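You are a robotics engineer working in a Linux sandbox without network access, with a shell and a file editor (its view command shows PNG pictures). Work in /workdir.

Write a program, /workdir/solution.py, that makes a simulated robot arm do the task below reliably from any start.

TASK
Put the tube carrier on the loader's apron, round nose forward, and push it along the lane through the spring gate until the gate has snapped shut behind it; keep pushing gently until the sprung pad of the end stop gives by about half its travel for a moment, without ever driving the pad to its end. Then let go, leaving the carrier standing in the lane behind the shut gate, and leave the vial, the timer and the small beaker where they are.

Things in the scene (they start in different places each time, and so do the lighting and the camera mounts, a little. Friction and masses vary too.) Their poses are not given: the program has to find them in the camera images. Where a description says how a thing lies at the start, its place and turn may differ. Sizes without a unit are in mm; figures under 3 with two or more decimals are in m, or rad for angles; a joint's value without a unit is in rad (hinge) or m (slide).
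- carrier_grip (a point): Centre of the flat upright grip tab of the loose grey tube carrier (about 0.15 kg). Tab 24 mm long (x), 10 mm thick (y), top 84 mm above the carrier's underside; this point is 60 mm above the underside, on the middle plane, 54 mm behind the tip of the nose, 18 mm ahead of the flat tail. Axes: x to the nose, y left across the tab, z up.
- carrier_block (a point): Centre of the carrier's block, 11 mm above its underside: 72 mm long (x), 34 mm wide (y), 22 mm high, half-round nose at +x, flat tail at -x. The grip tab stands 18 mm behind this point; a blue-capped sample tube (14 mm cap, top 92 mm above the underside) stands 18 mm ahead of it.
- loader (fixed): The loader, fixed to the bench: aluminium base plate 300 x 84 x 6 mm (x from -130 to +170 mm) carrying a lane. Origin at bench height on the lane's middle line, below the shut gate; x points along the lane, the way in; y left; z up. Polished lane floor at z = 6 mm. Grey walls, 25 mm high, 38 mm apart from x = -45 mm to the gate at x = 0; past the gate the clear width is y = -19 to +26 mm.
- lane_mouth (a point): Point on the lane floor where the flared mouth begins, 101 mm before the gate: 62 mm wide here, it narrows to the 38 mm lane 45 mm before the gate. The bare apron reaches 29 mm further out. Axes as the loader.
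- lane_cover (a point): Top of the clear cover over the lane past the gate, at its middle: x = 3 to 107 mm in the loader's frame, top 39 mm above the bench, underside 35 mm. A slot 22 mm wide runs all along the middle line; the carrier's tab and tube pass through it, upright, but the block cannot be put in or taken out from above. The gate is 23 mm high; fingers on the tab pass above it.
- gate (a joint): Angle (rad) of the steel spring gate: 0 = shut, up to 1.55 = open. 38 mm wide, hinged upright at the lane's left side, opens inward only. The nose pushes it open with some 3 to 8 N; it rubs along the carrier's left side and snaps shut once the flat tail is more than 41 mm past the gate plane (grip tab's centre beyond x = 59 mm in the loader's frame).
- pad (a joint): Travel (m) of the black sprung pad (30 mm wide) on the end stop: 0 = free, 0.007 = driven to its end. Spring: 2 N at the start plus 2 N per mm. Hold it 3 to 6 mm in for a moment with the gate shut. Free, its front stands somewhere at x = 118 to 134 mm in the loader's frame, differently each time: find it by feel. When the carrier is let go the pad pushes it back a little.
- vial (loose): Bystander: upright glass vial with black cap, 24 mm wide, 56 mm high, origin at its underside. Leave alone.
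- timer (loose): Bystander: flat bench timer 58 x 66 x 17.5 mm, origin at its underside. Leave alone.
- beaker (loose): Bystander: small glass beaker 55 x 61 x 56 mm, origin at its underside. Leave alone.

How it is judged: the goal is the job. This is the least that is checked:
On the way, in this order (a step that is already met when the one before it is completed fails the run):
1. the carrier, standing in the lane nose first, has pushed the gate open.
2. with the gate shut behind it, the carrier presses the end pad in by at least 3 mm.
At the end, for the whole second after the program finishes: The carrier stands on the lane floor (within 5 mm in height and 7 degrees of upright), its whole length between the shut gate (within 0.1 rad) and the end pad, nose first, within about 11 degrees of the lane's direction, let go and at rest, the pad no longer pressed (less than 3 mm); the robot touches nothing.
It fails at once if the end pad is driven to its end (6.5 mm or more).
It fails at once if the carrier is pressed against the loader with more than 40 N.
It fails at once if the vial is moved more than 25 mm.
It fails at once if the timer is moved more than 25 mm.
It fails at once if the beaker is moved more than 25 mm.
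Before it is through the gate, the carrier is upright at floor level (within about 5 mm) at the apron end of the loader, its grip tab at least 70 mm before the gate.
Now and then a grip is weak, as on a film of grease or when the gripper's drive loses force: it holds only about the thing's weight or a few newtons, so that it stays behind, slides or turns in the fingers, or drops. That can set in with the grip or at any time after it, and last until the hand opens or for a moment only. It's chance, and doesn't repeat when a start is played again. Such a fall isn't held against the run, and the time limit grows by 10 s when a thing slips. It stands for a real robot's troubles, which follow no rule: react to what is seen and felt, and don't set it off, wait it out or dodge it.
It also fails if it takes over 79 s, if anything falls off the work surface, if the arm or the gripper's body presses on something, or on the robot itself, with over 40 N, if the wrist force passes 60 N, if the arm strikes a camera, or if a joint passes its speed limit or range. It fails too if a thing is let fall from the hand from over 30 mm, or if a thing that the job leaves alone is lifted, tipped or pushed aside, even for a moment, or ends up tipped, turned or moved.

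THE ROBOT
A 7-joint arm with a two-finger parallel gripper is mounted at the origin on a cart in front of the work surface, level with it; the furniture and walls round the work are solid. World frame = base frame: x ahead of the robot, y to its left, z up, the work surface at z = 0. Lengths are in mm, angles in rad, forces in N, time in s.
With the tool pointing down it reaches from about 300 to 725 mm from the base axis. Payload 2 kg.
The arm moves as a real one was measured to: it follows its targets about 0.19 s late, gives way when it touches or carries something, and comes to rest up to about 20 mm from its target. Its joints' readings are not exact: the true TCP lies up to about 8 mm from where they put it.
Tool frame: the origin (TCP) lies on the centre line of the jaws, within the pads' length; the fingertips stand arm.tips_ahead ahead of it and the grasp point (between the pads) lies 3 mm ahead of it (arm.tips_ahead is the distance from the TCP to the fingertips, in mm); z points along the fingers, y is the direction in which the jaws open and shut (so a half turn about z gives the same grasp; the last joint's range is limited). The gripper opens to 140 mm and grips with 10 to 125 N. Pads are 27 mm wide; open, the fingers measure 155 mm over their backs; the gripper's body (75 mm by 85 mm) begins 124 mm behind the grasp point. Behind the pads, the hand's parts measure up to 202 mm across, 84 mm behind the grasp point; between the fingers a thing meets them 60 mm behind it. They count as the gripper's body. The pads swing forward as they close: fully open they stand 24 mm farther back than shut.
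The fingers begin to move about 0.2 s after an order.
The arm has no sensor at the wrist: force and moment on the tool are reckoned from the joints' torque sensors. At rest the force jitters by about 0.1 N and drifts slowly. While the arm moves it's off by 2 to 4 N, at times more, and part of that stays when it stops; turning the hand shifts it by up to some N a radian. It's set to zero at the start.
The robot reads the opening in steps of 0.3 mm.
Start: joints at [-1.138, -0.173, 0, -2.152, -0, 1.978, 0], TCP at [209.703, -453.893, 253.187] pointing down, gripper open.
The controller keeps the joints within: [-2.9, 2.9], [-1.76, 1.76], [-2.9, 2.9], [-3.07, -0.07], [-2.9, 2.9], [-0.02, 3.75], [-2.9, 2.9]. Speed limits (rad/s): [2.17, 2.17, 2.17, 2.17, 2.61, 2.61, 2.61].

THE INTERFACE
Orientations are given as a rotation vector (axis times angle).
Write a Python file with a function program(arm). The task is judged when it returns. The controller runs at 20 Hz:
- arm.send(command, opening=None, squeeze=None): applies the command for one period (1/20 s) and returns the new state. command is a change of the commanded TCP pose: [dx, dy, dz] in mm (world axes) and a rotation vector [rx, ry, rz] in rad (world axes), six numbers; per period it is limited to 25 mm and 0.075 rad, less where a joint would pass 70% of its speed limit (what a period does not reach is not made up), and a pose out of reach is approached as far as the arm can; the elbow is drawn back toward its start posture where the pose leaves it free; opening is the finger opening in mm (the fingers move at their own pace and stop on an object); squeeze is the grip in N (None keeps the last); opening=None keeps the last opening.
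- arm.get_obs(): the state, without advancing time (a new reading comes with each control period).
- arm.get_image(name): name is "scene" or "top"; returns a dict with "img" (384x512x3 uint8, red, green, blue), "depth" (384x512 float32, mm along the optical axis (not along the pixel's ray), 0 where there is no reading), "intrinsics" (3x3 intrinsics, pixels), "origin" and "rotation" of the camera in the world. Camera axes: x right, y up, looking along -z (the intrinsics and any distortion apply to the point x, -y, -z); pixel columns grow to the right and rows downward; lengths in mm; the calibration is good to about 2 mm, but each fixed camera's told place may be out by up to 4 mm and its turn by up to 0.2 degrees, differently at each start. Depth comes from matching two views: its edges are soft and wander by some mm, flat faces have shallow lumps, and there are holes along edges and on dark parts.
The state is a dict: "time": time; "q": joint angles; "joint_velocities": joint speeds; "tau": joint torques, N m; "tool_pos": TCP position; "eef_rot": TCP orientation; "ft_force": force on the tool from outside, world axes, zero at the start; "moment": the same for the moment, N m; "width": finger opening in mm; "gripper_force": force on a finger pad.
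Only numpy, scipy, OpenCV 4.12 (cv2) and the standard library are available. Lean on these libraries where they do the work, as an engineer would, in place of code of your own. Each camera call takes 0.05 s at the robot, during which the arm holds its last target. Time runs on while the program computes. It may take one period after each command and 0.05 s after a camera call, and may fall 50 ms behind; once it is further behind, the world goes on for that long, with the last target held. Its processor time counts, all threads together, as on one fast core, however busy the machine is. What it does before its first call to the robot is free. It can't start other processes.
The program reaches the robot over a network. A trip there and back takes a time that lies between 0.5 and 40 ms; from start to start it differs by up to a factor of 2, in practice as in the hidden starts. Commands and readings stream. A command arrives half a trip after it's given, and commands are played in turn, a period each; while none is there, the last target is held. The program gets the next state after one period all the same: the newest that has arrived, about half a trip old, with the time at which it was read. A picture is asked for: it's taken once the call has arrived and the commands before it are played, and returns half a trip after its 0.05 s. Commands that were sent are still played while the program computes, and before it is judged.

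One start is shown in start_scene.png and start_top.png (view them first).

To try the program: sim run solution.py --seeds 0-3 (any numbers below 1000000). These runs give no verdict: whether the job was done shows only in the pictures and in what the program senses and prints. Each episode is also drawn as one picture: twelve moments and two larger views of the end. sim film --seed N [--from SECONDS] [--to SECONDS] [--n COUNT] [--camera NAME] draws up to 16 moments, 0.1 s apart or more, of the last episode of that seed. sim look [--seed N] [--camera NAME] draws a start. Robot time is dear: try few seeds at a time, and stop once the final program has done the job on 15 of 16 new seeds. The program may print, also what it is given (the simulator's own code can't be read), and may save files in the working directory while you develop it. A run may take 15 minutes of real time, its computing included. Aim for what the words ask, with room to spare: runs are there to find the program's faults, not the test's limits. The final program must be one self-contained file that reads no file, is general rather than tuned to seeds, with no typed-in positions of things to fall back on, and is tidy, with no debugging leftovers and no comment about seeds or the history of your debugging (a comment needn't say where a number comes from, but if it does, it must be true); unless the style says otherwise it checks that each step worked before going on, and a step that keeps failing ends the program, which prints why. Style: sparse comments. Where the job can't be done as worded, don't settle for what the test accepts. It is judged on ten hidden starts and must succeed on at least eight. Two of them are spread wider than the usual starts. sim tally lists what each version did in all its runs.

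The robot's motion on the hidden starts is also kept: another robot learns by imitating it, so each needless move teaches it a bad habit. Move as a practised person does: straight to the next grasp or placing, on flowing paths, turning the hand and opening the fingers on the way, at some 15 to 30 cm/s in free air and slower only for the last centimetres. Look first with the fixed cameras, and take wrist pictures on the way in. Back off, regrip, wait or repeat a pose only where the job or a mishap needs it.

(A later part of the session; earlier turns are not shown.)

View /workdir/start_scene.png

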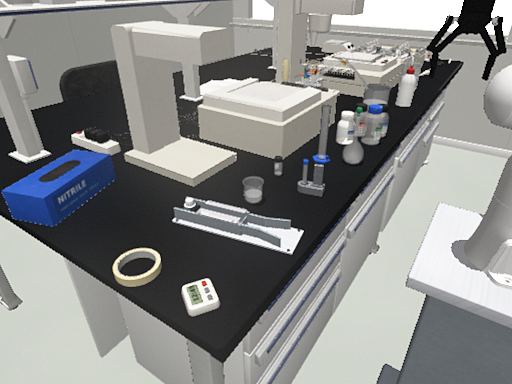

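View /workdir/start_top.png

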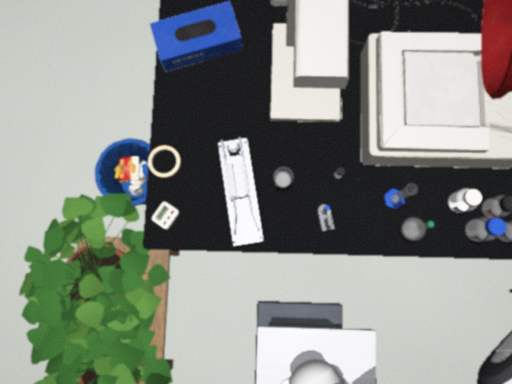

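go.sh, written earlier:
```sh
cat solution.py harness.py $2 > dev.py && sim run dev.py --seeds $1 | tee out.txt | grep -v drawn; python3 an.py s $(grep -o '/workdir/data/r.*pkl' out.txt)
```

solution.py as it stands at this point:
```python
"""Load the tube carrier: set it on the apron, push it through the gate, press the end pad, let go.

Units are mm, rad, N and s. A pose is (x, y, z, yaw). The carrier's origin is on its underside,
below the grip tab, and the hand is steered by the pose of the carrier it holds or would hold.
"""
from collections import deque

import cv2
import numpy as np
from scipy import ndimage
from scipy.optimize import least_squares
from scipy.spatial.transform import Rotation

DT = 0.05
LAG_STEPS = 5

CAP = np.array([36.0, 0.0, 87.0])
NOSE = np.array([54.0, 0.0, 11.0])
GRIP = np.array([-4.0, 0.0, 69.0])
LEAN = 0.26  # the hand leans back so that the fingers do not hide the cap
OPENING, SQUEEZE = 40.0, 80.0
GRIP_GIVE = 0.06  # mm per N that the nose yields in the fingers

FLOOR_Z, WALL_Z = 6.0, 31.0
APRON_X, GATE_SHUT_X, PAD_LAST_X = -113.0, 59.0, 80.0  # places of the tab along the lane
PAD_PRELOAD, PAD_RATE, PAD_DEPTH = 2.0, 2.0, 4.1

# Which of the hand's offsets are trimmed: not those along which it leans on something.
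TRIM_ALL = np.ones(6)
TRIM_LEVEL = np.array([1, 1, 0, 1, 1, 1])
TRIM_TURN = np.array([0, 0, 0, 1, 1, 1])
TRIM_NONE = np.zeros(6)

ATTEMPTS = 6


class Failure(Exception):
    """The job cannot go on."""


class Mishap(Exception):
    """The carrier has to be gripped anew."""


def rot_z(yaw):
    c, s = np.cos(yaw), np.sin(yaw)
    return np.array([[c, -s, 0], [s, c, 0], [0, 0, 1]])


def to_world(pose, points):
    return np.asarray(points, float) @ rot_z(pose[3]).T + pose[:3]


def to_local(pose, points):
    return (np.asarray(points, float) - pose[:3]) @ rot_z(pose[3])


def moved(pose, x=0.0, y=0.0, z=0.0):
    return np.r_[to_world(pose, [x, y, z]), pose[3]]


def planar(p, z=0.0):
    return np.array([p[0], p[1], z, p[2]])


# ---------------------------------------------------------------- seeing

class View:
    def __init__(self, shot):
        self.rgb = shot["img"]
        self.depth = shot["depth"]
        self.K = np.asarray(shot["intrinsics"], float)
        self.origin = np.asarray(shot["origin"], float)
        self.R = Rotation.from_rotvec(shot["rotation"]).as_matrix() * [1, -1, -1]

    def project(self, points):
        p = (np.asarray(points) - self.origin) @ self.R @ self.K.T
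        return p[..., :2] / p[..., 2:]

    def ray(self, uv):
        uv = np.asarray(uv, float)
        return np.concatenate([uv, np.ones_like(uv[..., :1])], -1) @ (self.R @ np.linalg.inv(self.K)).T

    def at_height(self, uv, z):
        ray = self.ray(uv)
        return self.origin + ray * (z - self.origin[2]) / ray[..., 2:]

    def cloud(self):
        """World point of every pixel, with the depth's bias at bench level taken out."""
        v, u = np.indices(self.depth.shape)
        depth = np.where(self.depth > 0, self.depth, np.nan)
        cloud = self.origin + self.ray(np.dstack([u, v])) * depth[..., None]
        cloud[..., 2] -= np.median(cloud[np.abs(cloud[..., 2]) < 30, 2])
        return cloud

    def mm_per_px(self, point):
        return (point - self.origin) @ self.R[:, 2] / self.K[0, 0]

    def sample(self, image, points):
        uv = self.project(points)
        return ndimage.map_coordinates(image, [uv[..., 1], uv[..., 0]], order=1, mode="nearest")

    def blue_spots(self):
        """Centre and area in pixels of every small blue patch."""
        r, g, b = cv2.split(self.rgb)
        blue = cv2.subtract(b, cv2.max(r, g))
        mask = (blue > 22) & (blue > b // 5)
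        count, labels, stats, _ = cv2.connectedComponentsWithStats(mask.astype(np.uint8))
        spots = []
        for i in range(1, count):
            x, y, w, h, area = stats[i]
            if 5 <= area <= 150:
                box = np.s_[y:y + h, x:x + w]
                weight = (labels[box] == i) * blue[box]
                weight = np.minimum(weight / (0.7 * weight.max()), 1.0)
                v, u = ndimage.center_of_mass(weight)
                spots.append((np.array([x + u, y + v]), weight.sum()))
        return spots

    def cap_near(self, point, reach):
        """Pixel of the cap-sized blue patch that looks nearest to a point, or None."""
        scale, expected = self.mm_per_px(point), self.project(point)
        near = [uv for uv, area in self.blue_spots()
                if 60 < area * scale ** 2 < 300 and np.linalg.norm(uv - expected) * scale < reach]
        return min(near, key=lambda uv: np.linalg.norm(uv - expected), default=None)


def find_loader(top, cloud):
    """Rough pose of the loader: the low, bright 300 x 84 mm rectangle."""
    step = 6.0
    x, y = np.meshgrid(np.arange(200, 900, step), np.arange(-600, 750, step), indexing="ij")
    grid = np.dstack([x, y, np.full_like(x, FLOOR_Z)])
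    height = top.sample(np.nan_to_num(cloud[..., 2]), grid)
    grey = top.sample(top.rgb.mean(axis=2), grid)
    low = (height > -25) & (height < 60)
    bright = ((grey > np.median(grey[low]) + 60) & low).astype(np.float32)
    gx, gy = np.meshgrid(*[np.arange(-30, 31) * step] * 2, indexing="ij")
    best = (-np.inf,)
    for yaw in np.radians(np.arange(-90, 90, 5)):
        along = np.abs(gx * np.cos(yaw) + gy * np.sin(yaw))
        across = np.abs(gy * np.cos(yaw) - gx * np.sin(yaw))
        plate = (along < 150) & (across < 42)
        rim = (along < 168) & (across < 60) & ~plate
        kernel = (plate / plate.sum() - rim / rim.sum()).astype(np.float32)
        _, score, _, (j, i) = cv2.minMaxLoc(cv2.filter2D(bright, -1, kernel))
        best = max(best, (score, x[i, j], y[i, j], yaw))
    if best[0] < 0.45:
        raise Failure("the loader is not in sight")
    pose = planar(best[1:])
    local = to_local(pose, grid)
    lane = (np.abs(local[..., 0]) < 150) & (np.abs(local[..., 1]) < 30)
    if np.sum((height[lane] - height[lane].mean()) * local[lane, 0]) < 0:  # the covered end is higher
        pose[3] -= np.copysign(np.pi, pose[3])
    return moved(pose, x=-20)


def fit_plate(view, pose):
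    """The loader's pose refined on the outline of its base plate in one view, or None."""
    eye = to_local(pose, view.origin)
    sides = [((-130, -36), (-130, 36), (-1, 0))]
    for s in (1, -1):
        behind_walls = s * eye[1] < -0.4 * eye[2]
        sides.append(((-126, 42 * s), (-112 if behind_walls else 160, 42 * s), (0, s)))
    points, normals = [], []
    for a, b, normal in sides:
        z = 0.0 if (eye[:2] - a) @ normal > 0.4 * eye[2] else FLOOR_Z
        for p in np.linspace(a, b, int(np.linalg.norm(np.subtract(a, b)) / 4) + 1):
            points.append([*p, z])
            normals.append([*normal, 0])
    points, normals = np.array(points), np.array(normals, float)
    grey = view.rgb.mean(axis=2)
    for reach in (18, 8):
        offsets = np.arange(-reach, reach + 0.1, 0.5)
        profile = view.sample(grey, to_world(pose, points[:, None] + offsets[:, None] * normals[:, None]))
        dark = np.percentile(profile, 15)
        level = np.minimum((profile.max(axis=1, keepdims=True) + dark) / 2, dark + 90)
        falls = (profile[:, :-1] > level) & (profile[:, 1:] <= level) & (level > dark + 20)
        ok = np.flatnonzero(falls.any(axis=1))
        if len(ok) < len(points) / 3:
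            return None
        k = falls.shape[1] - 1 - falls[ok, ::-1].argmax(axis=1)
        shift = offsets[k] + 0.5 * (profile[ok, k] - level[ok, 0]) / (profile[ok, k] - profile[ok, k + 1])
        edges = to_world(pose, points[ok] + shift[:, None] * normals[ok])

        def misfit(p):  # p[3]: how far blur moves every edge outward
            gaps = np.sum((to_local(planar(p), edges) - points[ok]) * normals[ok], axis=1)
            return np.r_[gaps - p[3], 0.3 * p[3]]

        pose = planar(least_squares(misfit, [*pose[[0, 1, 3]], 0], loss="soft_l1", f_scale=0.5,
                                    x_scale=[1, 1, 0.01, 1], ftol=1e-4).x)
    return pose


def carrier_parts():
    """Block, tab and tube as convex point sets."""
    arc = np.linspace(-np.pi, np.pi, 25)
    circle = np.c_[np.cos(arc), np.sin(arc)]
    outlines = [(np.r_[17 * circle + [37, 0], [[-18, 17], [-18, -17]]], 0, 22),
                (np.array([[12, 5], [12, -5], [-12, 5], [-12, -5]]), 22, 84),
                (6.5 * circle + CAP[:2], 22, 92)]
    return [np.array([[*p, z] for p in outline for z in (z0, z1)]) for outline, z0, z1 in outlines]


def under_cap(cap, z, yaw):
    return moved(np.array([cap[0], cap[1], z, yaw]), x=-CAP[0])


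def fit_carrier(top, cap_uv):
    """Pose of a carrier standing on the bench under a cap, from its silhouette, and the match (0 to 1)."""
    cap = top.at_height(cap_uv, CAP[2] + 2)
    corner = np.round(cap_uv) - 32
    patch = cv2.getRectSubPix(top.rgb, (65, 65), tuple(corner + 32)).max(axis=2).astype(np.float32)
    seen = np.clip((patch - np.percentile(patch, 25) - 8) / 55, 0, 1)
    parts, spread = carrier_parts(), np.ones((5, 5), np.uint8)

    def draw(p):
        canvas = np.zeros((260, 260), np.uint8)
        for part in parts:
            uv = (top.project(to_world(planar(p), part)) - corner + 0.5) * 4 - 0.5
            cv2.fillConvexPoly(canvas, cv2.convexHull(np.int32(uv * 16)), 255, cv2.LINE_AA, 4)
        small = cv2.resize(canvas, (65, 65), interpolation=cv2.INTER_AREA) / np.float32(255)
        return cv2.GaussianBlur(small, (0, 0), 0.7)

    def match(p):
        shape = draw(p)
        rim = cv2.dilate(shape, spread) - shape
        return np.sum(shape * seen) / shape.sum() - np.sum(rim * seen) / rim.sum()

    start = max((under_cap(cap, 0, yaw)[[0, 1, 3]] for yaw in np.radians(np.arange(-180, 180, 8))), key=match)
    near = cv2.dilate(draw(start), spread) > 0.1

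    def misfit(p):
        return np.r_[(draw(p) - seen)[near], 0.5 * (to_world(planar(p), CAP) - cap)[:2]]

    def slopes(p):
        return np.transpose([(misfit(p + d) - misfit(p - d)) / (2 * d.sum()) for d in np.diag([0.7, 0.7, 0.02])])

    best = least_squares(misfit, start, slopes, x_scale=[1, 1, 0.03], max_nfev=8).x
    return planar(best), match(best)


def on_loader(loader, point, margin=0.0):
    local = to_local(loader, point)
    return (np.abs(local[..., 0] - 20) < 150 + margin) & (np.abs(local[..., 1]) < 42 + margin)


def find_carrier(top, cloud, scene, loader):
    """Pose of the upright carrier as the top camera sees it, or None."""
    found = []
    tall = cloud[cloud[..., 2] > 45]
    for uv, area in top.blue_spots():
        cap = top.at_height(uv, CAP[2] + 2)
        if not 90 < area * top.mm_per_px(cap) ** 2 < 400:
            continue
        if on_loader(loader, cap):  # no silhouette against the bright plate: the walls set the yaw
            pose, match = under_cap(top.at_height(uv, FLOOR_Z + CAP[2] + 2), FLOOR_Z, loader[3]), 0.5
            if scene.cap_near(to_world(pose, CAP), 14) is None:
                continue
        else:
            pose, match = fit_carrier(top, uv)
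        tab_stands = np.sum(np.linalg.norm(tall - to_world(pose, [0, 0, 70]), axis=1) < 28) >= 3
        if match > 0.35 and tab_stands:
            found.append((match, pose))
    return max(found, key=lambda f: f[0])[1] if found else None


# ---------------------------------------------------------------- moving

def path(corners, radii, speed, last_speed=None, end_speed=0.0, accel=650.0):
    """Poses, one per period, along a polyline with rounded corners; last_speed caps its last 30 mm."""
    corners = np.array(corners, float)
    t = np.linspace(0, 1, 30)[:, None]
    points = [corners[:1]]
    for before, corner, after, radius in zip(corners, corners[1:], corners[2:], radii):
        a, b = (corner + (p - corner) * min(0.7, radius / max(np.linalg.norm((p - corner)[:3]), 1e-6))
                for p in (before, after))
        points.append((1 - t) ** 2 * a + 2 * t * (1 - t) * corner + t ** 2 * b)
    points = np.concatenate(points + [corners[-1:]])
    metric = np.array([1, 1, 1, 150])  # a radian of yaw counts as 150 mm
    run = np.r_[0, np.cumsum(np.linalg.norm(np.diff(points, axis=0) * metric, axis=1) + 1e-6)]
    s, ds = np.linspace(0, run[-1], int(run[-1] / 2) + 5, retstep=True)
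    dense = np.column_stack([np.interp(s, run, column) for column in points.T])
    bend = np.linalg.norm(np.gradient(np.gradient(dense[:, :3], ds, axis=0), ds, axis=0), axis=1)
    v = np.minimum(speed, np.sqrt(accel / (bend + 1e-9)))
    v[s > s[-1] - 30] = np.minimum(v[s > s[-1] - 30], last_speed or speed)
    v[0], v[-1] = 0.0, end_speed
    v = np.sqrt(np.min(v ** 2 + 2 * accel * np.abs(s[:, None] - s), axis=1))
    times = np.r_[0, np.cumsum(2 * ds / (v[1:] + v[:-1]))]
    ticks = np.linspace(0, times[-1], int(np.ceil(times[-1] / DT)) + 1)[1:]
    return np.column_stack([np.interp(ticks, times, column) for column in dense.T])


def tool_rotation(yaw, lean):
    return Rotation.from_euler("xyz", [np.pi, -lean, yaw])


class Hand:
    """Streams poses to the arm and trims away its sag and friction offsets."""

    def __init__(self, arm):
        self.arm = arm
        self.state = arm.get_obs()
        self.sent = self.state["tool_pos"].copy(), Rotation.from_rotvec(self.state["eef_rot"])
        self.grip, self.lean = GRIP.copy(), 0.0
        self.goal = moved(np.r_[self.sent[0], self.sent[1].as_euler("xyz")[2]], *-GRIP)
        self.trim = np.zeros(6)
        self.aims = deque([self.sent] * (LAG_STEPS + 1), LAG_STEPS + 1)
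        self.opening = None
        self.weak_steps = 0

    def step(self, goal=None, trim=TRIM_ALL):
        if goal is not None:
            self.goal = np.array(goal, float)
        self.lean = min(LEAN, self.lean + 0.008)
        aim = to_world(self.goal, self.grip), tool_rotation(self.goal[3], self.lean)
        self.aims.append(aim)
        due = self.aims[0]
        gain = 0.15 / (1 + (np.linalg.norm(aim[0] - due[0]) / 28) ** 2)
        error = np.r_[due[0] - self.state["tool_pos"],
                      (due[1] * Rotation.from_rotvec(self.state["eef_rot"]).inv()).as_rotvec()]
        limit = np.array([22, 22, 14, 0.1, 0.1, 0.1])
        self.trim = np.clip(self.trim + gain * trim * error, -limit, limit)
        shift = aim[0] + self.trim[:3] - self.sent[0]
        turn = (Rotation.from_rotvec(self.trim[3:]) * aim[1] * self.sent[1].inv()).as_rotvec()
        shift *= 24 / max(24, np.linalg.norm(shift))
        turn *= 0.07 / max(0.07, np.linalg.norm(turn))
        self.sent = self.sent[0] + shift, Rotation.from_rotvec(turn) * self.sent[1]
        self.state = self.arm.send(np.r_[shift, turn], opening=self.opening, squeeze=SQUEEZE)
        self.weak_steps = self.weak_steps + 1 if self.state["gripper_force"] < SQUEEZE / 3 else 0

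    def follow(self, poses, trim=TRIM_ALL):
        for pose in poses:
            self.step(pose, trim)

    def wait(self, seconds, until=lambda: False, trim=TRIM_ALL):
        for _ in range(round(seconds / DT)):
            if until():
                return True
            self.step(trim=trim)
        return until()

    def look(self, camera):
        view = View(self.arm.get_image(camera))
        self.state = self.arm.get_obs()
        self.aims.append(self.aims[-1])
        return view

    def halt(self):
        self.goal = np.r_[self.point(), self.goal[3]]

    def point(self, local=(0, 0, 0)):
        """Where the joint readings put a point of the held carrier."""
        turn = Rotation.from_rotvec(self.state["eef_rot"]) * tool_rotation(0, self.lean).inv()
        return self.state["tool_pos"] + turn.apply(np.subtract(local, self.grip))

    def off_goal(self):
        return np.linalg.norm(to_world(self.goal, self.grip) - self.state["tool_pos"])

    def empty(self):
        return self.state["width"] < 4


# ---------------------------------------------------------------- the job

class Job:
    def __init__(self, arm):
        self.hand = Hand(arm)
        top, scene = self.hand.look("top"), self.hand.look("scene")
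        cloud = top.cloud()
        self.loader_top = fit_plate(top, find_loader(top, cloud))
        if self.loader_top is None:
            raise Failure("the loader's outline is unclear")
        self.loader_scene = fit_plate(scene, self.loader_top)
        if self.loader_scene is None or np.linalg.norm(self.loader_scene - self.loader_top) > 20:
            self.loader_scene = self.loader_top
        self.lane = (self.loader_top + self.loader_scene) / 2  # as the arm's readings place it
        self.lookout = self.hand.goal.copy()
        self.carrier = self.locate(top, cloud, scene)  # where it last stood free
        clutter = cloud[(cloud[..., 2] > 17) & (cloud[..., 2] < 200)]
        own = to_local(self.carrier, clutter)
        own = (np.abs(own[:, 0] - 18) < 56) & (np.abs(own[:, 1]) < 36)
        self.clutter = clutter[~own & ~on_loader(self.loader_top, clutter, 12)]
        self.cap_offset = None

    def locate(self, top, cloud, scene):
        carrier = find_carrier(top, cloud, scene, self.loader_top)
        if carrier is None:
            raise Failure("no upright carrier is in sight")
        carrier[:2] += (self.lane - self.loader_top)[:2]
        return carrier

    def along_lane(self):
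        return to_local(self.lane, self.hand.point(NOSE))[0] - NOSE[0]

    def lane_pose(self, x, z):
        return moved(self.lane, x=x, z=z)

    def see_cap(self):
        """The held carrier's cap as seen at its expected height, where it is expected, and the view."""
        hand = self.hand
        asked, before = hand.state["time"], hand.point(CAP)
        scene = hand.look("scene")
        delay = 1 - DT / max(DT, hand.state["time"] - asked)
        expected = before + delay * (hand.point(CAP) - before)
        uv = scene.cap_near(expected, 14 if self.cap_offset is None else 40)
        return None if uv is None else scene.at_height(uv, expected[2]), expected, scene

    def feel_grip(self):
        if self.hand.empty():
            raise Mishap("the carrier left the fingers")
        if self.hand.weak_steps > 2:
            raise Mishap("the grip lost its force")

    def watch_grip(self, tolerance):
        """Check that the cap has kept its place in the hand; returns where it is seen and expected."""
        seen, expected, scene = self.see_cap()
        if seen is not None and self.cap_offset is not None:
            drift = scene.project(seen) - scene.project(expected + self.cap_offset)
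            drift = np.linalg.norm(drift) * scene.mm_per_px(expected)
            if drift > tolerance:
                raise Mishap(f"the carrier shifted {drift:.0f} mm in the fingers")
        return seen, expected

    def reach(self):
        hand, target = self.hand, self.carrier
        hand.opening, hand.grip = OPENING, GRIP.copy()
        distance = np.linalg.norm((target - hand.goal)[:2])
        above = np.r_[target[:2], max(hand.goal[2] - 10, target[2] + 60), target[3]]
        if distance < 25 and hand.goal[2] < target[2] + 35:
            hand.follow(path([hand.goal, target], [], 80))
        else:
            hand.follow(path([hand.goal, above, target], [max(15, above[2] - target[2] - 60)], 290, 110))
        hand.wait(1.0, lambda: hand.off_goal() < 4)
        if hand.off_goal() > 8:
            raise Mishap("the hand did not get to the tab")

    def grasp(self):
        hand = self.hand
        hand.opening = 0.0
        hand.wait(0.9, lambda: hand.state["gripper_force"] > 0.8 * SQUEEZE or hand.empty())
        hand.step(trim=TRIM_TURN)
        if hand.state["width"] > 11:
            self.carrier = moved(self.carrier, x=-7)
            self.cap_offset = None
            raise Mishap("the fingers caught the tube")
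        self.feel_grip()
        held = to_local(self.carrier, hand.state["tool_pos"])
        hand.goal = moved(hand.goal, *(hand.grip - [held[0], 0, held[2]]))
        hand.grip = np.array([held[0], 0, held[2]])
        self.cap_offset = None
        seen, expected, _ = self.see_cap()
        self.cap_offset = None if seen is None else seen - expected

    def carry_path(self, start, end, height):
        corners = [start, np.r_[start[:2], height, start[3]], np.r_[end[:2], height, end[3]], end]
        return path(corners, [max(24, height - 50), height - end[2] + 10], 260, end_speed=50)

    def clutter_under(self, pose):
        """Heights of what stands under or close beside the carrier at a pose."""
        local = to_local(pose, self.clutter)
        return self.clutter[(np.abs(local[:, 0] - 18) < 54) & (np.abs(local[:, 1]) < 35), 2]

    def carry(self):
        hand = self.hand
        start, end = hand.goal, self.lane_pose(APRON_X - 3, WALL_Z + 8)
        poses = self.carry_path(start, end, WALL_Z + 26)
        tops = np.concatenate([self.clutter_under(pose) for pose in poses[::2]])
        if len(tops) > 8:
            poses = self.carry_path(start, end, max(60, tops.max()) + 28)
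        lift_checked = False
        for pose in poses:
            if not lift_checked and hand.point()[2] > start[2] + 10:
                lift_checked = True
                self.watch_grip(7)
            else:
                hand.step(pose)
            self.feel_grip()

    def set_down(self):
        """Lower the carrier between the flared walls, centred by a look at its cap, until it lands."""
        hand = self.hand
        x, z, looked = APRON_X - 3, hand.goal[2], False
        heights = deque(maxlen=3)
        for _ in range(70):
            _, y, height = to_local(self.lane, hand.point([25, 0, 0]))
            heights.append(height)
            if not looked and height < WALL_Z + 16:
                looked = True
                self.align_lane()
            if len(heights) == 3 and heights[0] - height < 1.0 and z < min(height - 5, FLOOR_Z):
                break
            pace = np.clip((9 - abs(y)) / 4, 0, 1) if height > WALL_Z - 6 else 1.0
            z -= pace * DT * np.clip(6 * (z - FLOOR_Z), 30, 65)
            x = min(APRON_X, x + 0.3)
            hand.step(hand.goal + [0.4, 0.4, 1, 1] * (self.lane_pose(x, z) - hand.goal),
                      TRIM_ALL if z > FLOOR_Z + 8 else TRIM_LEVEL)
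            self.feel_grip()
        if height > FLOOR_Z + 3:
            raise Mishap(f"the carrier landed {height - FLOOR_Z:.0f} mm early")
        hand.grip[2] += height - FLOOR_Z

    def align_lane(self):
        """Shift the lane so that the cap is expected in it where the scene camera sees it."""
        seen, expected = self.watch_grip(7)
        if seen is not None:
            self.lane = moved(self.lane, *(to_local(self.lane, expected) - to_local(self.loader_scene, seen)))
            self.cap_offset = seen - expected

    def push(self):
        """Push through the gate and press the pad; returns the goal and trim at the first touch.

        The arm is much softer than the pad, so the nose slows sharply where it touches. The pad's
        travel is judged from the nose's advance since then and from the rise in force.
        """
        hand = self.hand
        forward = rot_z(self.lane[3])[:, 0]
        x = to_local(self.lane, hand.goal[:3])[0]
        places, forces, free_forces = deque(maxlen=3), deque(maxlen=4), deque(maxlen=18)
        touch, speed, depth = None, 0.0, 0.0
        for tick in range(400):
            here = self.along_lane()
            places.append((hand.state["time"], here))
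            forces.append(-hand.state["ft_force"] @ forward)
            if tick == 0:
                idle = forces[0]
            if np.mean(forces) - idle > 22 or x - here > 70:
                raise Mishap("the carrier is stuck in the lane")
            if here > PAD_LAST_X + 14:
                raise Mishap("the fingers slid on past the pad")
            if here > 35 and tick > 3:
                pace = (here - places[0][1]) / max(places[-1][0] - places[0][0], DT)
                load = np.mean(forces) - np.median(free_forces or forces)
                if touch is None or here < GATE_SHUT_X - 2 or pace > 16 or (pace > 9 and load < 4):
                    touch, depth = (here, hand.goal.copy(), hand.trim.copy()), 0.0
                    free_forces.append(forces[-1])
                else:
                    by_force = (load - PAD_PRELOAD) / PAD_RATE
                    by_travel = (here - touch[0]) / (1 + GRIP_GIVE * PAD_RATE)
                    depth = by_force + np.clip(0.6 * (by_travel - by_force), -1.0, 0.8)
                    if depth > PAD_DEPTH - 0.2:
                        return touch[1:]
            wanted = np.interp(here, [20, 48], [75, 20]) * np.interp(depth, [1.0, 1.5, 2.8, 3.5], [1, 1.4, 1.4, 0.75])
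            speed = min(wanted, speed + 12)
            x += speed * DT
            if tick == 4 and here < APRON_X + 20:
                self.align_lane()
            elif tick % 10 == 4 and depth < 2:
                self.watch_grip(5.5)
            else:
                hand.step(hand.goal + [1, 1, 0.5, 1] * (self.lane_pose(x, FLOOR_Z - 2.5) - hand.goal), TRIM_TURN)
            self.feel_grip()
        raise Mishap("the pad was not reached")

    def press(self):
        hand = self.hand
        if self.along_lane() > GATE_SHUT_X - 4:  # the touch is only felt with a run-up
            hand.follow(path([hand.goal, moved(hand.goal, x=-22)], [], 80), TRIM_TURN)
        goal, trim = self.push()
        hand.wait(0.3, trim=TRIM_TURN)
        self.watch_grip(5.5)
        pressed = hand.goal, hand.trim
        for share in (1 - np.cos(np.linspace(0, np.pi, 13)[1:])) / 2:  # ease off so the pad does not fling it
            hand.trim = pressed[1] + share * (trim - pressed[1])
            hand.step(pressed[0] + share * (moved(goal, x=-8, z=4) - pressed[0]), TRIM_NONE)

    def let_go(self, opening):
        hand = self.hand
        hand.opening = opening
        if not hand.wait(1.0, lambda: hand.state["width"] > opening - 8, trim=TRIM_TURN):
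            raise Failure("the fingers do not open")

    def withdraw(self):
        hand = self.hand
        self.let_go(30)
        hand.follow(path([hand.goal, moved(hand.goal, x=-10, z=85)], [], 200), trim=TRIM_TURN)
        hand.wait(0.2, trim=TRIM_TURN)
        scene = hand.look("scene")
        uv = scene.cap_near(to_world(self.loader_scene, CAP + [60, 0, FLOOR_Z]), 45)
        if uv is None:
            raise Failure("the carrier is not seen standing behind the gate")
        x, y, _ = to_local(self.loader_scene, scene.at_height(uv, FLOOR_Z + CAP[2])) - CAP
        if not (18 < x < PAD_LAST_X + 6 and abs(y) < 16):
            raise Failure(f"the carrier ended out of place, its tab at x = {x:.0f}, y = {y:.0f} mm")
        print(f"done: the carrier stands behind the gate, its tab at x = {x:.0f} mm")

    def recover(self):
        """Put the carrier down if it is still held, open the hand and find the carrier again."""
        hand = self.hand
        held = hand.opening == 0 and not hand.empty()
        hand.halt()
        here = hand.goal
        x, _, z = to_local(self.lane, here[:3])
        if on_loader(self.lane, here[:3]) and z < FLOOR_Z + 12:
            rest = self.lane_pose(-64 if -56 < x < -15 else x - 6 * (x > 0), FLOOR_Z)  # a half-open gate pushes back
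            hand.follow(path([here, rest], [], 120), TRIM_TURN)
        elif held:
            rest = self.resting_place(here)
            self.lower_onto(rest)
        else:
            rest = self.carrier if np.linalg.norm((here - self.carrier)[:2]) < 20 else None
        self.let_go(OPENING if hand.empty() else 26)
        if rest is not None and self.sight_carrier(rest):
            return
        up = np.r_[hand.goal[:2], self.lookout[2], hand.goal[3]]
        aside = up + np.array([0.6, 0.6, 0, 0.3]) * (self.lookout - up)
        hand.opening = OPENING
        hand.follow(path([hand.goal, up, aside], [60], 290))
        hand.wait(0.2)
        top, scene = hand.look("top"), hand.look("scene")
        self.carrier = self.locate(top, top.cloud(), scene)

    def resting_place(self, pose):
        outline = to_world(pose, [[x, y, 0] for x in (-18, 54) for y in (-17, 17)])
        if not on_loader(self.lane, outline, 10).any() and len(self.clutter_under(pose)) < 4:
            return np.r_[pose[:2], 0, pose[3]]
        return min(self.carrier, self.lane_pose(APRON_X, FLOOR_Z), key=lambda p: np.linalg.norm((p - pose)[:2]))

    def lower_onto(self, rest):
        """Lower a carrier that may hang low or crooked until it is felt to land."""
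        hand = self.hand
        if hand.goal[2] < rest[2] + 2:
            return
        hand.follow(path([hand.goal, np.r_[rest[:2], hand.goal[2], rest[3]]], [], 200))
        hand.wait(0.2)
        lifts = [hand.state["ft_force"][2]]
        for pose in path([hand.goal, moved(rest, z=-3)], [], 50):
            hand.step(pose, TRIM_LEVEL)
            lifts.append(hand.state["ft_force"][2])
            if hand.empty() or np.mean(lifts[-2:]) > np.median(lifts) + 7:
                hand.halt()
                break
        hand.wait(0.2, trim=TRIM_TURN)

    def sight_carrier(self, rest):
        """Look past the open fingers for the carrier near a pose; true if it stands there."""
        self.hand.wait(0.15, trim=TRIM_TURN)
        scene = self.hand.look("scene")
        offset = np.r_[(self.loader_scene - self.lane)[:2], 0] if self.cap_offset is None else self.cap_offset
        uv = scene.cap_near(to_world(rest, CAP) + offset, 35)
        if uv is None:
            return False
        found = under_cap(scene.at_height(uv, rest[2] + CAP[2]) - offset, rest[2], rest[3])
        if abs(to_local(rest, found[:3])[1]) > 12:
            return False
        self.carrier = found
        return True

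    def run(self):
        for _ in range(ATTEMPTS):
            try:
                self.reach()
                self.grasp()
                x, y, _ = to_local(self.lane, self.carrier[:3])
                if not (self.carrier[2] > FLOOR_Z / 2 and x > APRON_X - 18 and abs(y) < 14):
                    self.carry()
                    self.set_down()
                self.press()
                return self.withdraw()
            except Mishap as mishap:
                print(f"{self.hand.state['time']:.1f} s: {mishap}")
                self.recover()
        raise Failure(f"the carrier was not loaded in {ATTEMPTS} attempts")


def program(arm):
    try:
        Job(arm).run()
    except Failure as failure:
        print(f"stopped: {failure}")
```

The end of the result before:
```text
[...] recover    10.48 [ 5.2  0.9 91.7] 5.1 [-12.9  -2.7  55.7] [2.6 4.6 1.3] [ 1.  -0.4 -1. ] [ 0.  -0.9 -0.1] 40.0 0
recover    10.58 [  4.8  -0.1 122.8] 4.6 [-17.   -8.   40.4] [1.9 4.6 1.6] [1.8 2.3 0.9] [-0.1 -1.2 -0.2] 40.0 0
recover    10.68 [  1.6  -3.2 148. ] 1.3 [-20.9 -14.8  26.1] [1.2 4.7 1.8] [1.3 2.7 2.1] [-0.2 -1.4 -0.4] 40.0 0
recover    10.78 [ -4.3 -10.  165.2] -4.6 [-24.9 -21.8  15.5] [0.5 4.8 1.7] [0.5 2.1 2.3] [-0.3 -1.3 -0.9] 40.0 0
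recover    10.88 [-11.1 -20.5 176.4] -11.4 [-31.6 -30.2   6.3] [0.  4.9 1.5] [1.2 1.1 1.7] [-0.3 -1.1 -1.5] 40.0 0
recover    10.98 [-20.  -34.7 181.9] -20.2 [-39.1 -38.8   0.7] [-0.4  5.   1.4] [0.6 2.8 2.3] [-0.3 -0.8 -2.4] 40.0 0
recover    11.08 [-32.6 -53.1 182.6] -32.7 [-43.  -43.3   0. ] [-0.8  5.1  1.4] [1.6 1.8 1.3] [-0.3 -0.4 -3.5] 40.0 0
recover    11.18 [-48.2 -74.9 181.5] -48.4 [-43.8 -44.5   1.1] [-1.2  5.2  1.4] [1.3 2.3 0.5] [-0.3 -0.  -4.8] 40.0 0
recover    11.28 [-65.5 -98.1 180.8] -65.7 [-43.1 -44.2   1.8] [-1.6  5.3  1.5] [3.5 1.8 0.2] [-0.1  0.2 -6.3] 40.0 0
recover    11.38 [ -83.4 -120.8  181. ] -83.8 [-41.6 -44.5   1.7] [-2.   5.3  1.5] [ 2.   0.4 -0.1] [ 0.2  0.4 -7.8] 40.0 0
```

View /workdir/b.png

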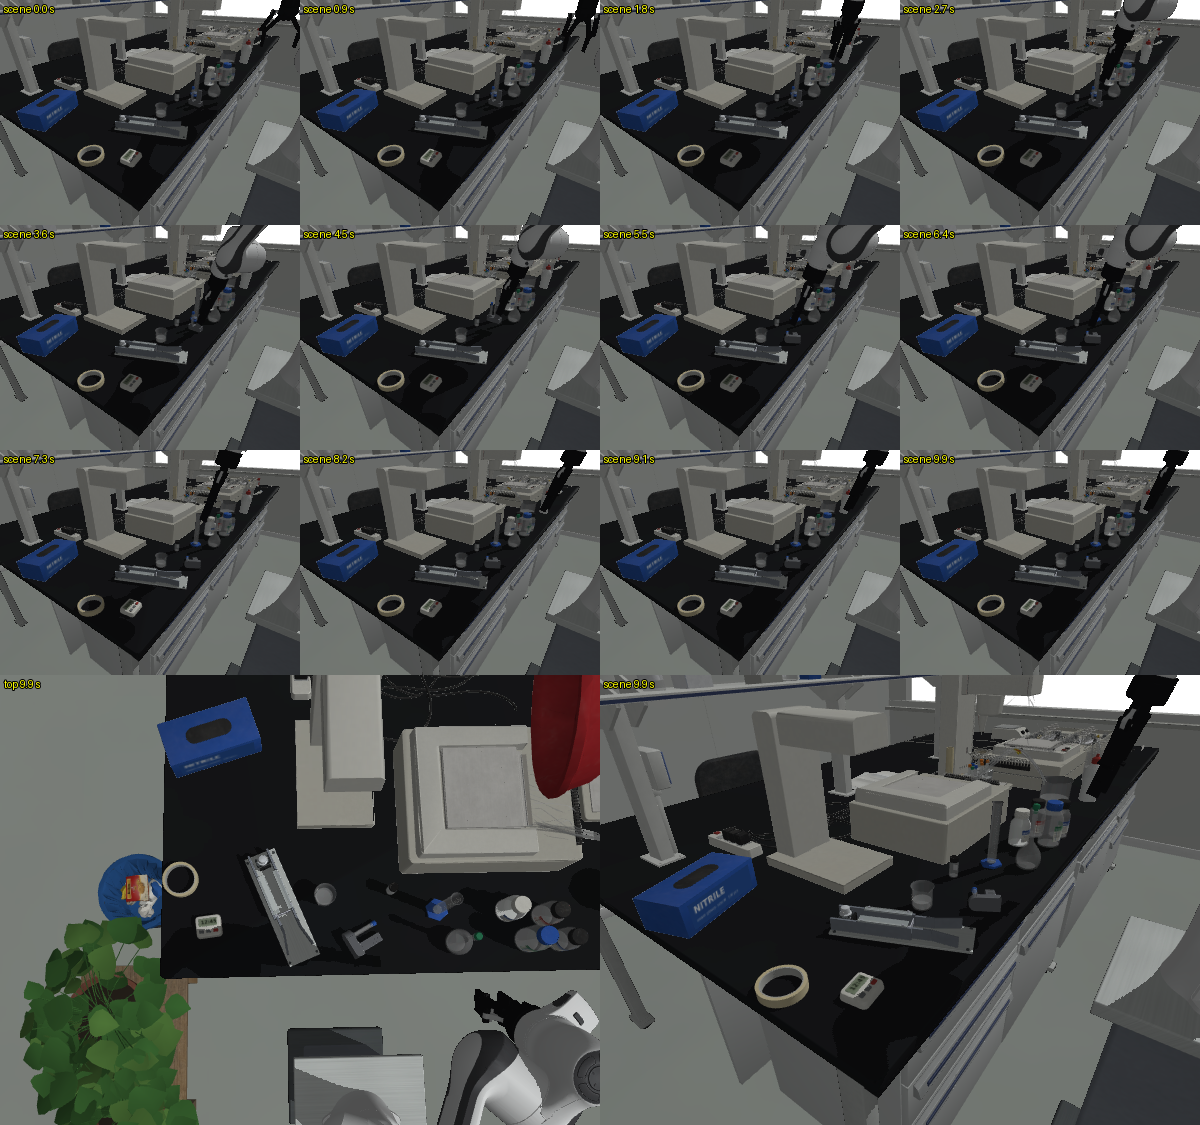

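```bash
cd /workdir; python3 - <<'E'
s=open('solution.py').read()
def R(a,b):
    global s
    assert s.count(a)==1,a
    s=s.replace(a,b)
R('''            if here > 35 and tick > 3:''','''            if hand.point()[2] > FLOOR_Z + 5:
                raise Mishap("the carrier tipped in the fingers")
            if here > 35 and tick > 3:''')
R("touch, speed, depth = None, 0.0, 0.0","touch, speed, depth = None, 30.0, 0.0")
R('''        hand.halt()
        here = hand.goal
        x, _, z = to_local(self.lane, here[:3])
        if on_loader(self.lane, here[:3]) and z < FLOOR_Z + 12:
            rest = self.lane_pose(-64 if -56 < x < -15 else x - 6 * (x > 0), FLOOR_Z)  # a half-open gate pushes back
''','''        here = np.r_[hand.point(), hand.goal[3]]
        x, _, z = to_local(self.lane, here[:3])
        hand.goal[2] = here[2]
        if on_loader(self.lane, here[:3]) and z < FLOOR_Z + 14:
            if x > 15:
                x -= 8
            elif x > GATE_TOUCH_X:  # a half-open gate would fling the carrier back
                x = GATE_TOUCH_X - 10
            rest = self.lane_pose(x, FLOOR_Z)
''')
R("self.resting_place(here)","self.resting_place(hand.goal)")
R("APRON_X, GATE_SHUT_X, PAD_LAST_X = -113.0, 59.0, 80.0","APRON_X, GATE_TOUCH_X, GATE_SHUT_X, PAD_LAST_X = -113.0, -54.0, 59.0, 80.0")
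R("                hand.halt()\n","                hand.goal[2] = hand.point()[2]\n")
R('''    def halt(self):
        self.goal = np.r_[self.point(), self.goal[3]]

''','')
R("offset, 35)","offset, 70 if rest[2] > FLOOR_Z / 2 else 30)")
R('''        distance = np.linalg.norm((target - hand.goal)[:2])
''','''        x, y, z = to_local(target, hand.goal[:3])
''')
R("if distance < 25 and hand.goal[2] < target[2] + 35:","if abs(x) < 80 and abs(y) < 14 and z < 35:  # the fingers still straddle the tab's line")
R('''        lift_checked = False
''','''        lead = FRICTION_LAG * (end - start)[:2] / np.linalg.norm((end - start)[:2]) / len(poses)
        lift_checked = False
''')
R('''        for pose in poses:
            if not lift''','''        for pose in poses:
            hand.trim[:2] += lead
            if not lift''')
R("LAG_STEPS = 5\n","LAG_STEPS = 5\nFRICTION_LAG = 4.0  # joint friction stops the arm about this far short\n")
open('solution.py','w').write(s)
E
sh go.sh 100-111 | grep -v -e minz -e printed -e peaks -e 'pkl$'
```

```text
seed 100: ran (15.79 s, 0.17 s of it while the program computed)
    done: the carrier stands behind the gate, its tab at x = 84 mm
seed 101: ran (16.72 s, 0.4 s of it while the program computed)
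    6.8 s: the carrier landed 4 mm early
    done: the carrier stands behind the gate, its tab at x = 70 mm
seed 102: ran (17.33 s, 0.24 s of it while the program computed)
    5.8 s: the carrier shifted 10 mm in the fingers
    done: the carrier stands behind the gate, its tab at x = 73 mm
seed 103: ran (15.42 s, 0.38 s of it while the program computed)
    done: the carrier stands behind the gate, its tab at x = 79 mm
seed 104: ran (15.09 s, 0.33 s of it while the program computed)
    done: the carrier stands behind the gate, its tab at x = 71 mm
seed 105: ran (15.17 s, 0.42 s of it while the program computed)
    done: the carrier stands behind the gate, its tab at x = 75 mm
seed 106: ran (14.98 s, 0.33 s of it while the program computed)
    done: the carrier stands behind the gate, its tab at x = 80 mm
seed 107: ran (14.61 s, 0.26 s of it while the program computed)
    done: the carrier stands behind the gate, its tab at x = 72 mm
seed 108: ran (14.63 s, 0.12 s of it while the program computed)
    done: the carrier stands behind the gate, its tab at x = 69 mm
seed 109: ran (18.59 s, 0.26 s of it while the program computed)
    6.5 s: the carrier landed 4 mm early
    8.7 s: the grip lost its force
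    done: the carrier stands behind the gate, its tab at x = 75 mm
seed 110: ran (14.3 s, 0.25 s of it while the program computed)
    done: the carrier stands behind the gate, its tab at x = 67 mm
seed 111: ran (14.55 s, 0.25 s of it while the program computed)
    done: the carrier stands behind the gate, its tab at x = 76 mm
12 run
/workdir/data/r1799219077254.pkl lane [525.4 246.6] 10 corr [0.6 7.1] carrier [484.4 -75.5] -5
   reach@0.3 grasp@3.3 carry@3.8 set_down@5.8 press.push@7.2 press@12.3 withdraw@13.2 end 14.4
   touch 84.0  depth_pos 4.98  depth_force 4.65 (free base, n=8)  own load 9.2 rise 0.59 tilt [-0.2  0.8 -0. ] org [88.8  2.2  8.5]
   drift gr:3.9 ca:1.5 se:0.6 pr:0.9 pr:0.8 pr:0.9 pr:1.1 pr:1.3 pr:2.0 pr:2.4 pr:2.5 pr:2.8 pr:2.8
/workdir/data/r1799219050189.pkl lane [514.1 135.9] 24 corr [-2. -2.] carrier [421.3  80.1] 24
   reach@0.5 grasp@3.9 carry@4.3 set_down@5.8 recover@6.8 reach@7.5 grasp@8.1 press.push@8.6 press@13.2 withdraw@14.1 end 15.3
   touch 71.7  depth_pos 5.02  depth_force 3.61 (free base, n=9)  own load 8.7 rise 0.28 tilt [0.  0.8 0. ] org [76.5  1.   7.3]
   drift gr:3.6 ca:3.4 se:2.4 gr:2.8 pr:0.2 pr:0.2 pr:0.6 pr:0.9 pr:1.2 pr:1.5 pr:1.7 pr:1.7 pr:2.1
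/workdir/data/r1799219057073.pkl lane [538.4 172.5] 16 corr [-2.2 -3.1] carrier [430.6 138.8] 16
   reach@0.3 grasp@3.4 carry@3.9 set_down@5.7 recover@5.9 reach@7.9 grasp@8.4 press.push@8.9 press@13.7 withdraw@14.7 end 15.9
   touch 77.2  depth_pos 4.51  depth_force 4.91 (free base, n=10)  own load 10.6 rise 0.40 tilt [-0.2  0.9  0.1] org [81.6  0.4  7.8]
   drift gr:4.2 ca:0.4 se:9.8 gr:2.0 pr:0.2 pr:0.2 pr:1.2 pr:1.3 pr:1.3 pr:2.4 pr:1.9 pr:2.8 pr:3.2 pr:3.4
/workdir/data/r1799219043046.pkl lane [536.9 185.3] 31 corr [ 0.4 -5.7] carrier [582.1  47.9] 28
   reach@0.5 grasp@4.1 carry@4.5 set_down@6.0 press.push@7.1 press@11.9 withdraw@12.8 end 14.0
   touch 80.1  depth_pos 4.70  depth_force 4.58 (free base, n=9)  own load 9.6 rise 0.52 tilt [0.1 0.9 0. ] org [84.6  0.4  8.5]
   drift gr:3.5 ca:0.4 se:1.1 pr:0.9 pr:0.1 pr:0.7 pr:0.4 pr:0.8 pr:1.1 pr:1.5 pr:1.6 pr:1.6 pr:1.9
/workdir/data/r1799219097565.pkl lane [500.8 146.8] 12 corr [-0.1 -0.5] carrier [513.9 -93.1] 14
   reach@0.4 grasp@3.5 carry@4.0 set_down@6.0 press.push@7.0 press@11.5 withdraw@12.5 end 13.7
   touch 73.2  depth_pos 4.90  depth_force 3.95 (free base, n=7)  own load 8.8 rise 0.67 tilt [-0.3  0.8 -0.3] org [77.9  3.2  8.2]
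   drift gr:4.1 ca:0.6 se:2.3 pr:0.9 pr:0.7 pr:1.0 pr:1.1 pr:1.7 pr:1.7 pr:2.1 pr:2.1 pr:2.8
/workdir/data/r1799219124459.pkl lane [513.4 271.9] 22 corr [-2.6  2.6] carrier [439.3 -38.6] 27
   reach@0.5 grasp@3.6 carry@4.0 set_down@5.9 press.push@7.0 press@11.5 withdraw@12.5 end 13.7
   touch 74.4  depth_pos 4.66  depth_force 4.78 (free base, n=8)  own load 9.6 rise 0.42 tilt [-0.1  0.9 -0. ] org [78.8  1.5  8.5]
   drift gr:4.4 ca:0.4 se:1.0 pr:0.4 pr:0.2 pr:1.0 pr:1.6 pr:2.5 pr:3.0 pr:3.3 pr:3.7 pr:4.0
/workdir/data/r1799219113636.pkl lane [518.1 192.7] 21 corr [2.  0.9] carrier [ 423.3 -110.8] -19
   reach@0.4 grasp@3.2 carry@3.6 set_down@5.5 press.push@6.5 press@11.4 withdraw@12.4 end 13.6
   touch 80.7  depth_pos 4.74  depth_force 4.49 (free base, n=9)  own load 9.3 rise 0.52 tilt [-0.3  0.9  0. ] org [85.3  3.3  8.1]
   drift gr:1.6 ca:0.5 se:0.7 pr:0.9 pr:0.9 pr:1.2 pr:1.5 pr:2.0 pr:2.1 pr:2.3 pr:2.6 pr:2.7 pr:3.1
/workdir/data/r1799219129418.pkl lane [505.5 204.8] 28 corr [ 1.1 -0.3] carrier [ 456.6 -108.5] -7
   reach@0.4 grasp@3.3 carry@3.7 set_down@5.6 press.push@6.6 press@11.1 withdraw@12.1 end 13.3
   touch 76.2  depth_pos 4.52  depth_force 4.55 (free base, n=8)  own load 9.9 rise 0.47 tilt [-0.1  0.8  0.1] org [80.6  1.7  9.1]
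   drift gr:1.1 ca:1.5 se:1.0 pr:1.2 pr:0.4 pr:2.0 pr:1.4 pr:1.7 pr:1.8 pr:1.7 pr:1.9 pr:2.4
/workdir/data/r1799219144614.pkl lane [535.4 242.5] 18 corr [0.6 2.3] carrier [464.9 -95.7] 14
   reach@0.3 grasp@3.3 carry@3.7 set_down@5.7 press.push@6.7 press@11.1 withdraw@12.1 end 13.3
   touch 70.5  depth_pos 4.93  depth_force 4.27 (free base, n=7)  own load 8.5 rise 0.54 tilt [-0.1  0.9 -0. ] org [75.2  3.1  8.7]
   drift gr:1.8 ca:0.3 se:1.1 pr:1.1 pr:0.3 pr:1.0 pr:1.0 pr:1.6 pr:1.9 pr:2.3 pr:2.4 pr:2.4
/workdir/data/r1799219173208.pkl lane [513.5 182. ] 17 corr [-2.  -1.4] carrier [411.3 147.8] 17
   reach@0.4 grasp@3.8 carry@4.2 set_down@5.6 recover@6.6 reach@7.2 grasp@7.9 press.push@8.3 recover@8.7 reach@9.5 grasp@9.9 press.push@10.3 press@15.1 withdraw@16.0 end 17.2
   touch 77.7  depth_pos 4.56  depth_force 4.49 (free base, n=8)  own load 10.0 rise 0.63 tilt [-0.3  0.9  0. ] org [82.1  3.5  8.7]
   drift gr:5.7 ca:3.6 se:3.2 gr:5.2 pr:1.1 gr:5.3 pr:0.0 pr:0.5 pr:0.9 pr:0.9 pr:1.3 pr:1.2 pr:1.7 pr:2.0 pr:2.2 pr:2.5
/workdir/data/r1799219166469.pkl lane [542.2 214.2] 21 corr [-0.8 -3.4] carrier [407.3 -91.5] -6
   reach@0.4 grasp@3.3 carry@3.7 set_down@5.6 press.push@6.6 press@10.8 withdraw@11.7 end 12.9
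   touch 69.5  depth_pos 4.41  depth_force 4.53 (free base, n=7)  own load 10.3 rise 0.46 tilt [-0.1  0.9 -0.3] org [73.7  2.2  8.3]
   drift gr:None ca:4.0 se:4.6 pr:0.7 pr:0.9 pr:0.6 pr:0.6 pr:1.0 pr:1.9 pr:1.5 pr:1.8 pr:2.1
/workdir/data/r1799219174254.pkl lane [502.2 147.9] 25 corr [-0.4  0.4] carrier [412.1 -97.1] 26
   reach@0.4 grasp@3.4 carry@3.8 set_down@5.4 press.push@6.4 press@11.1 withdraw@12.0 end 13.2
   touch 78.2  depth_pos 4.40  depth_force 4.55 (free base, n=9)  own load 10.2 rise 0.49 tilt [-0.2  0.8  0.1] org [82.4  1.9  8.3]
   drift gr:None ca:3.1 se:0.9 pr:1.2 pr:0.3 pr:0.7 pr:0.8 pr:1.0 pr:1.0 pr:1.1 pr:1.2 pr:1.6
```

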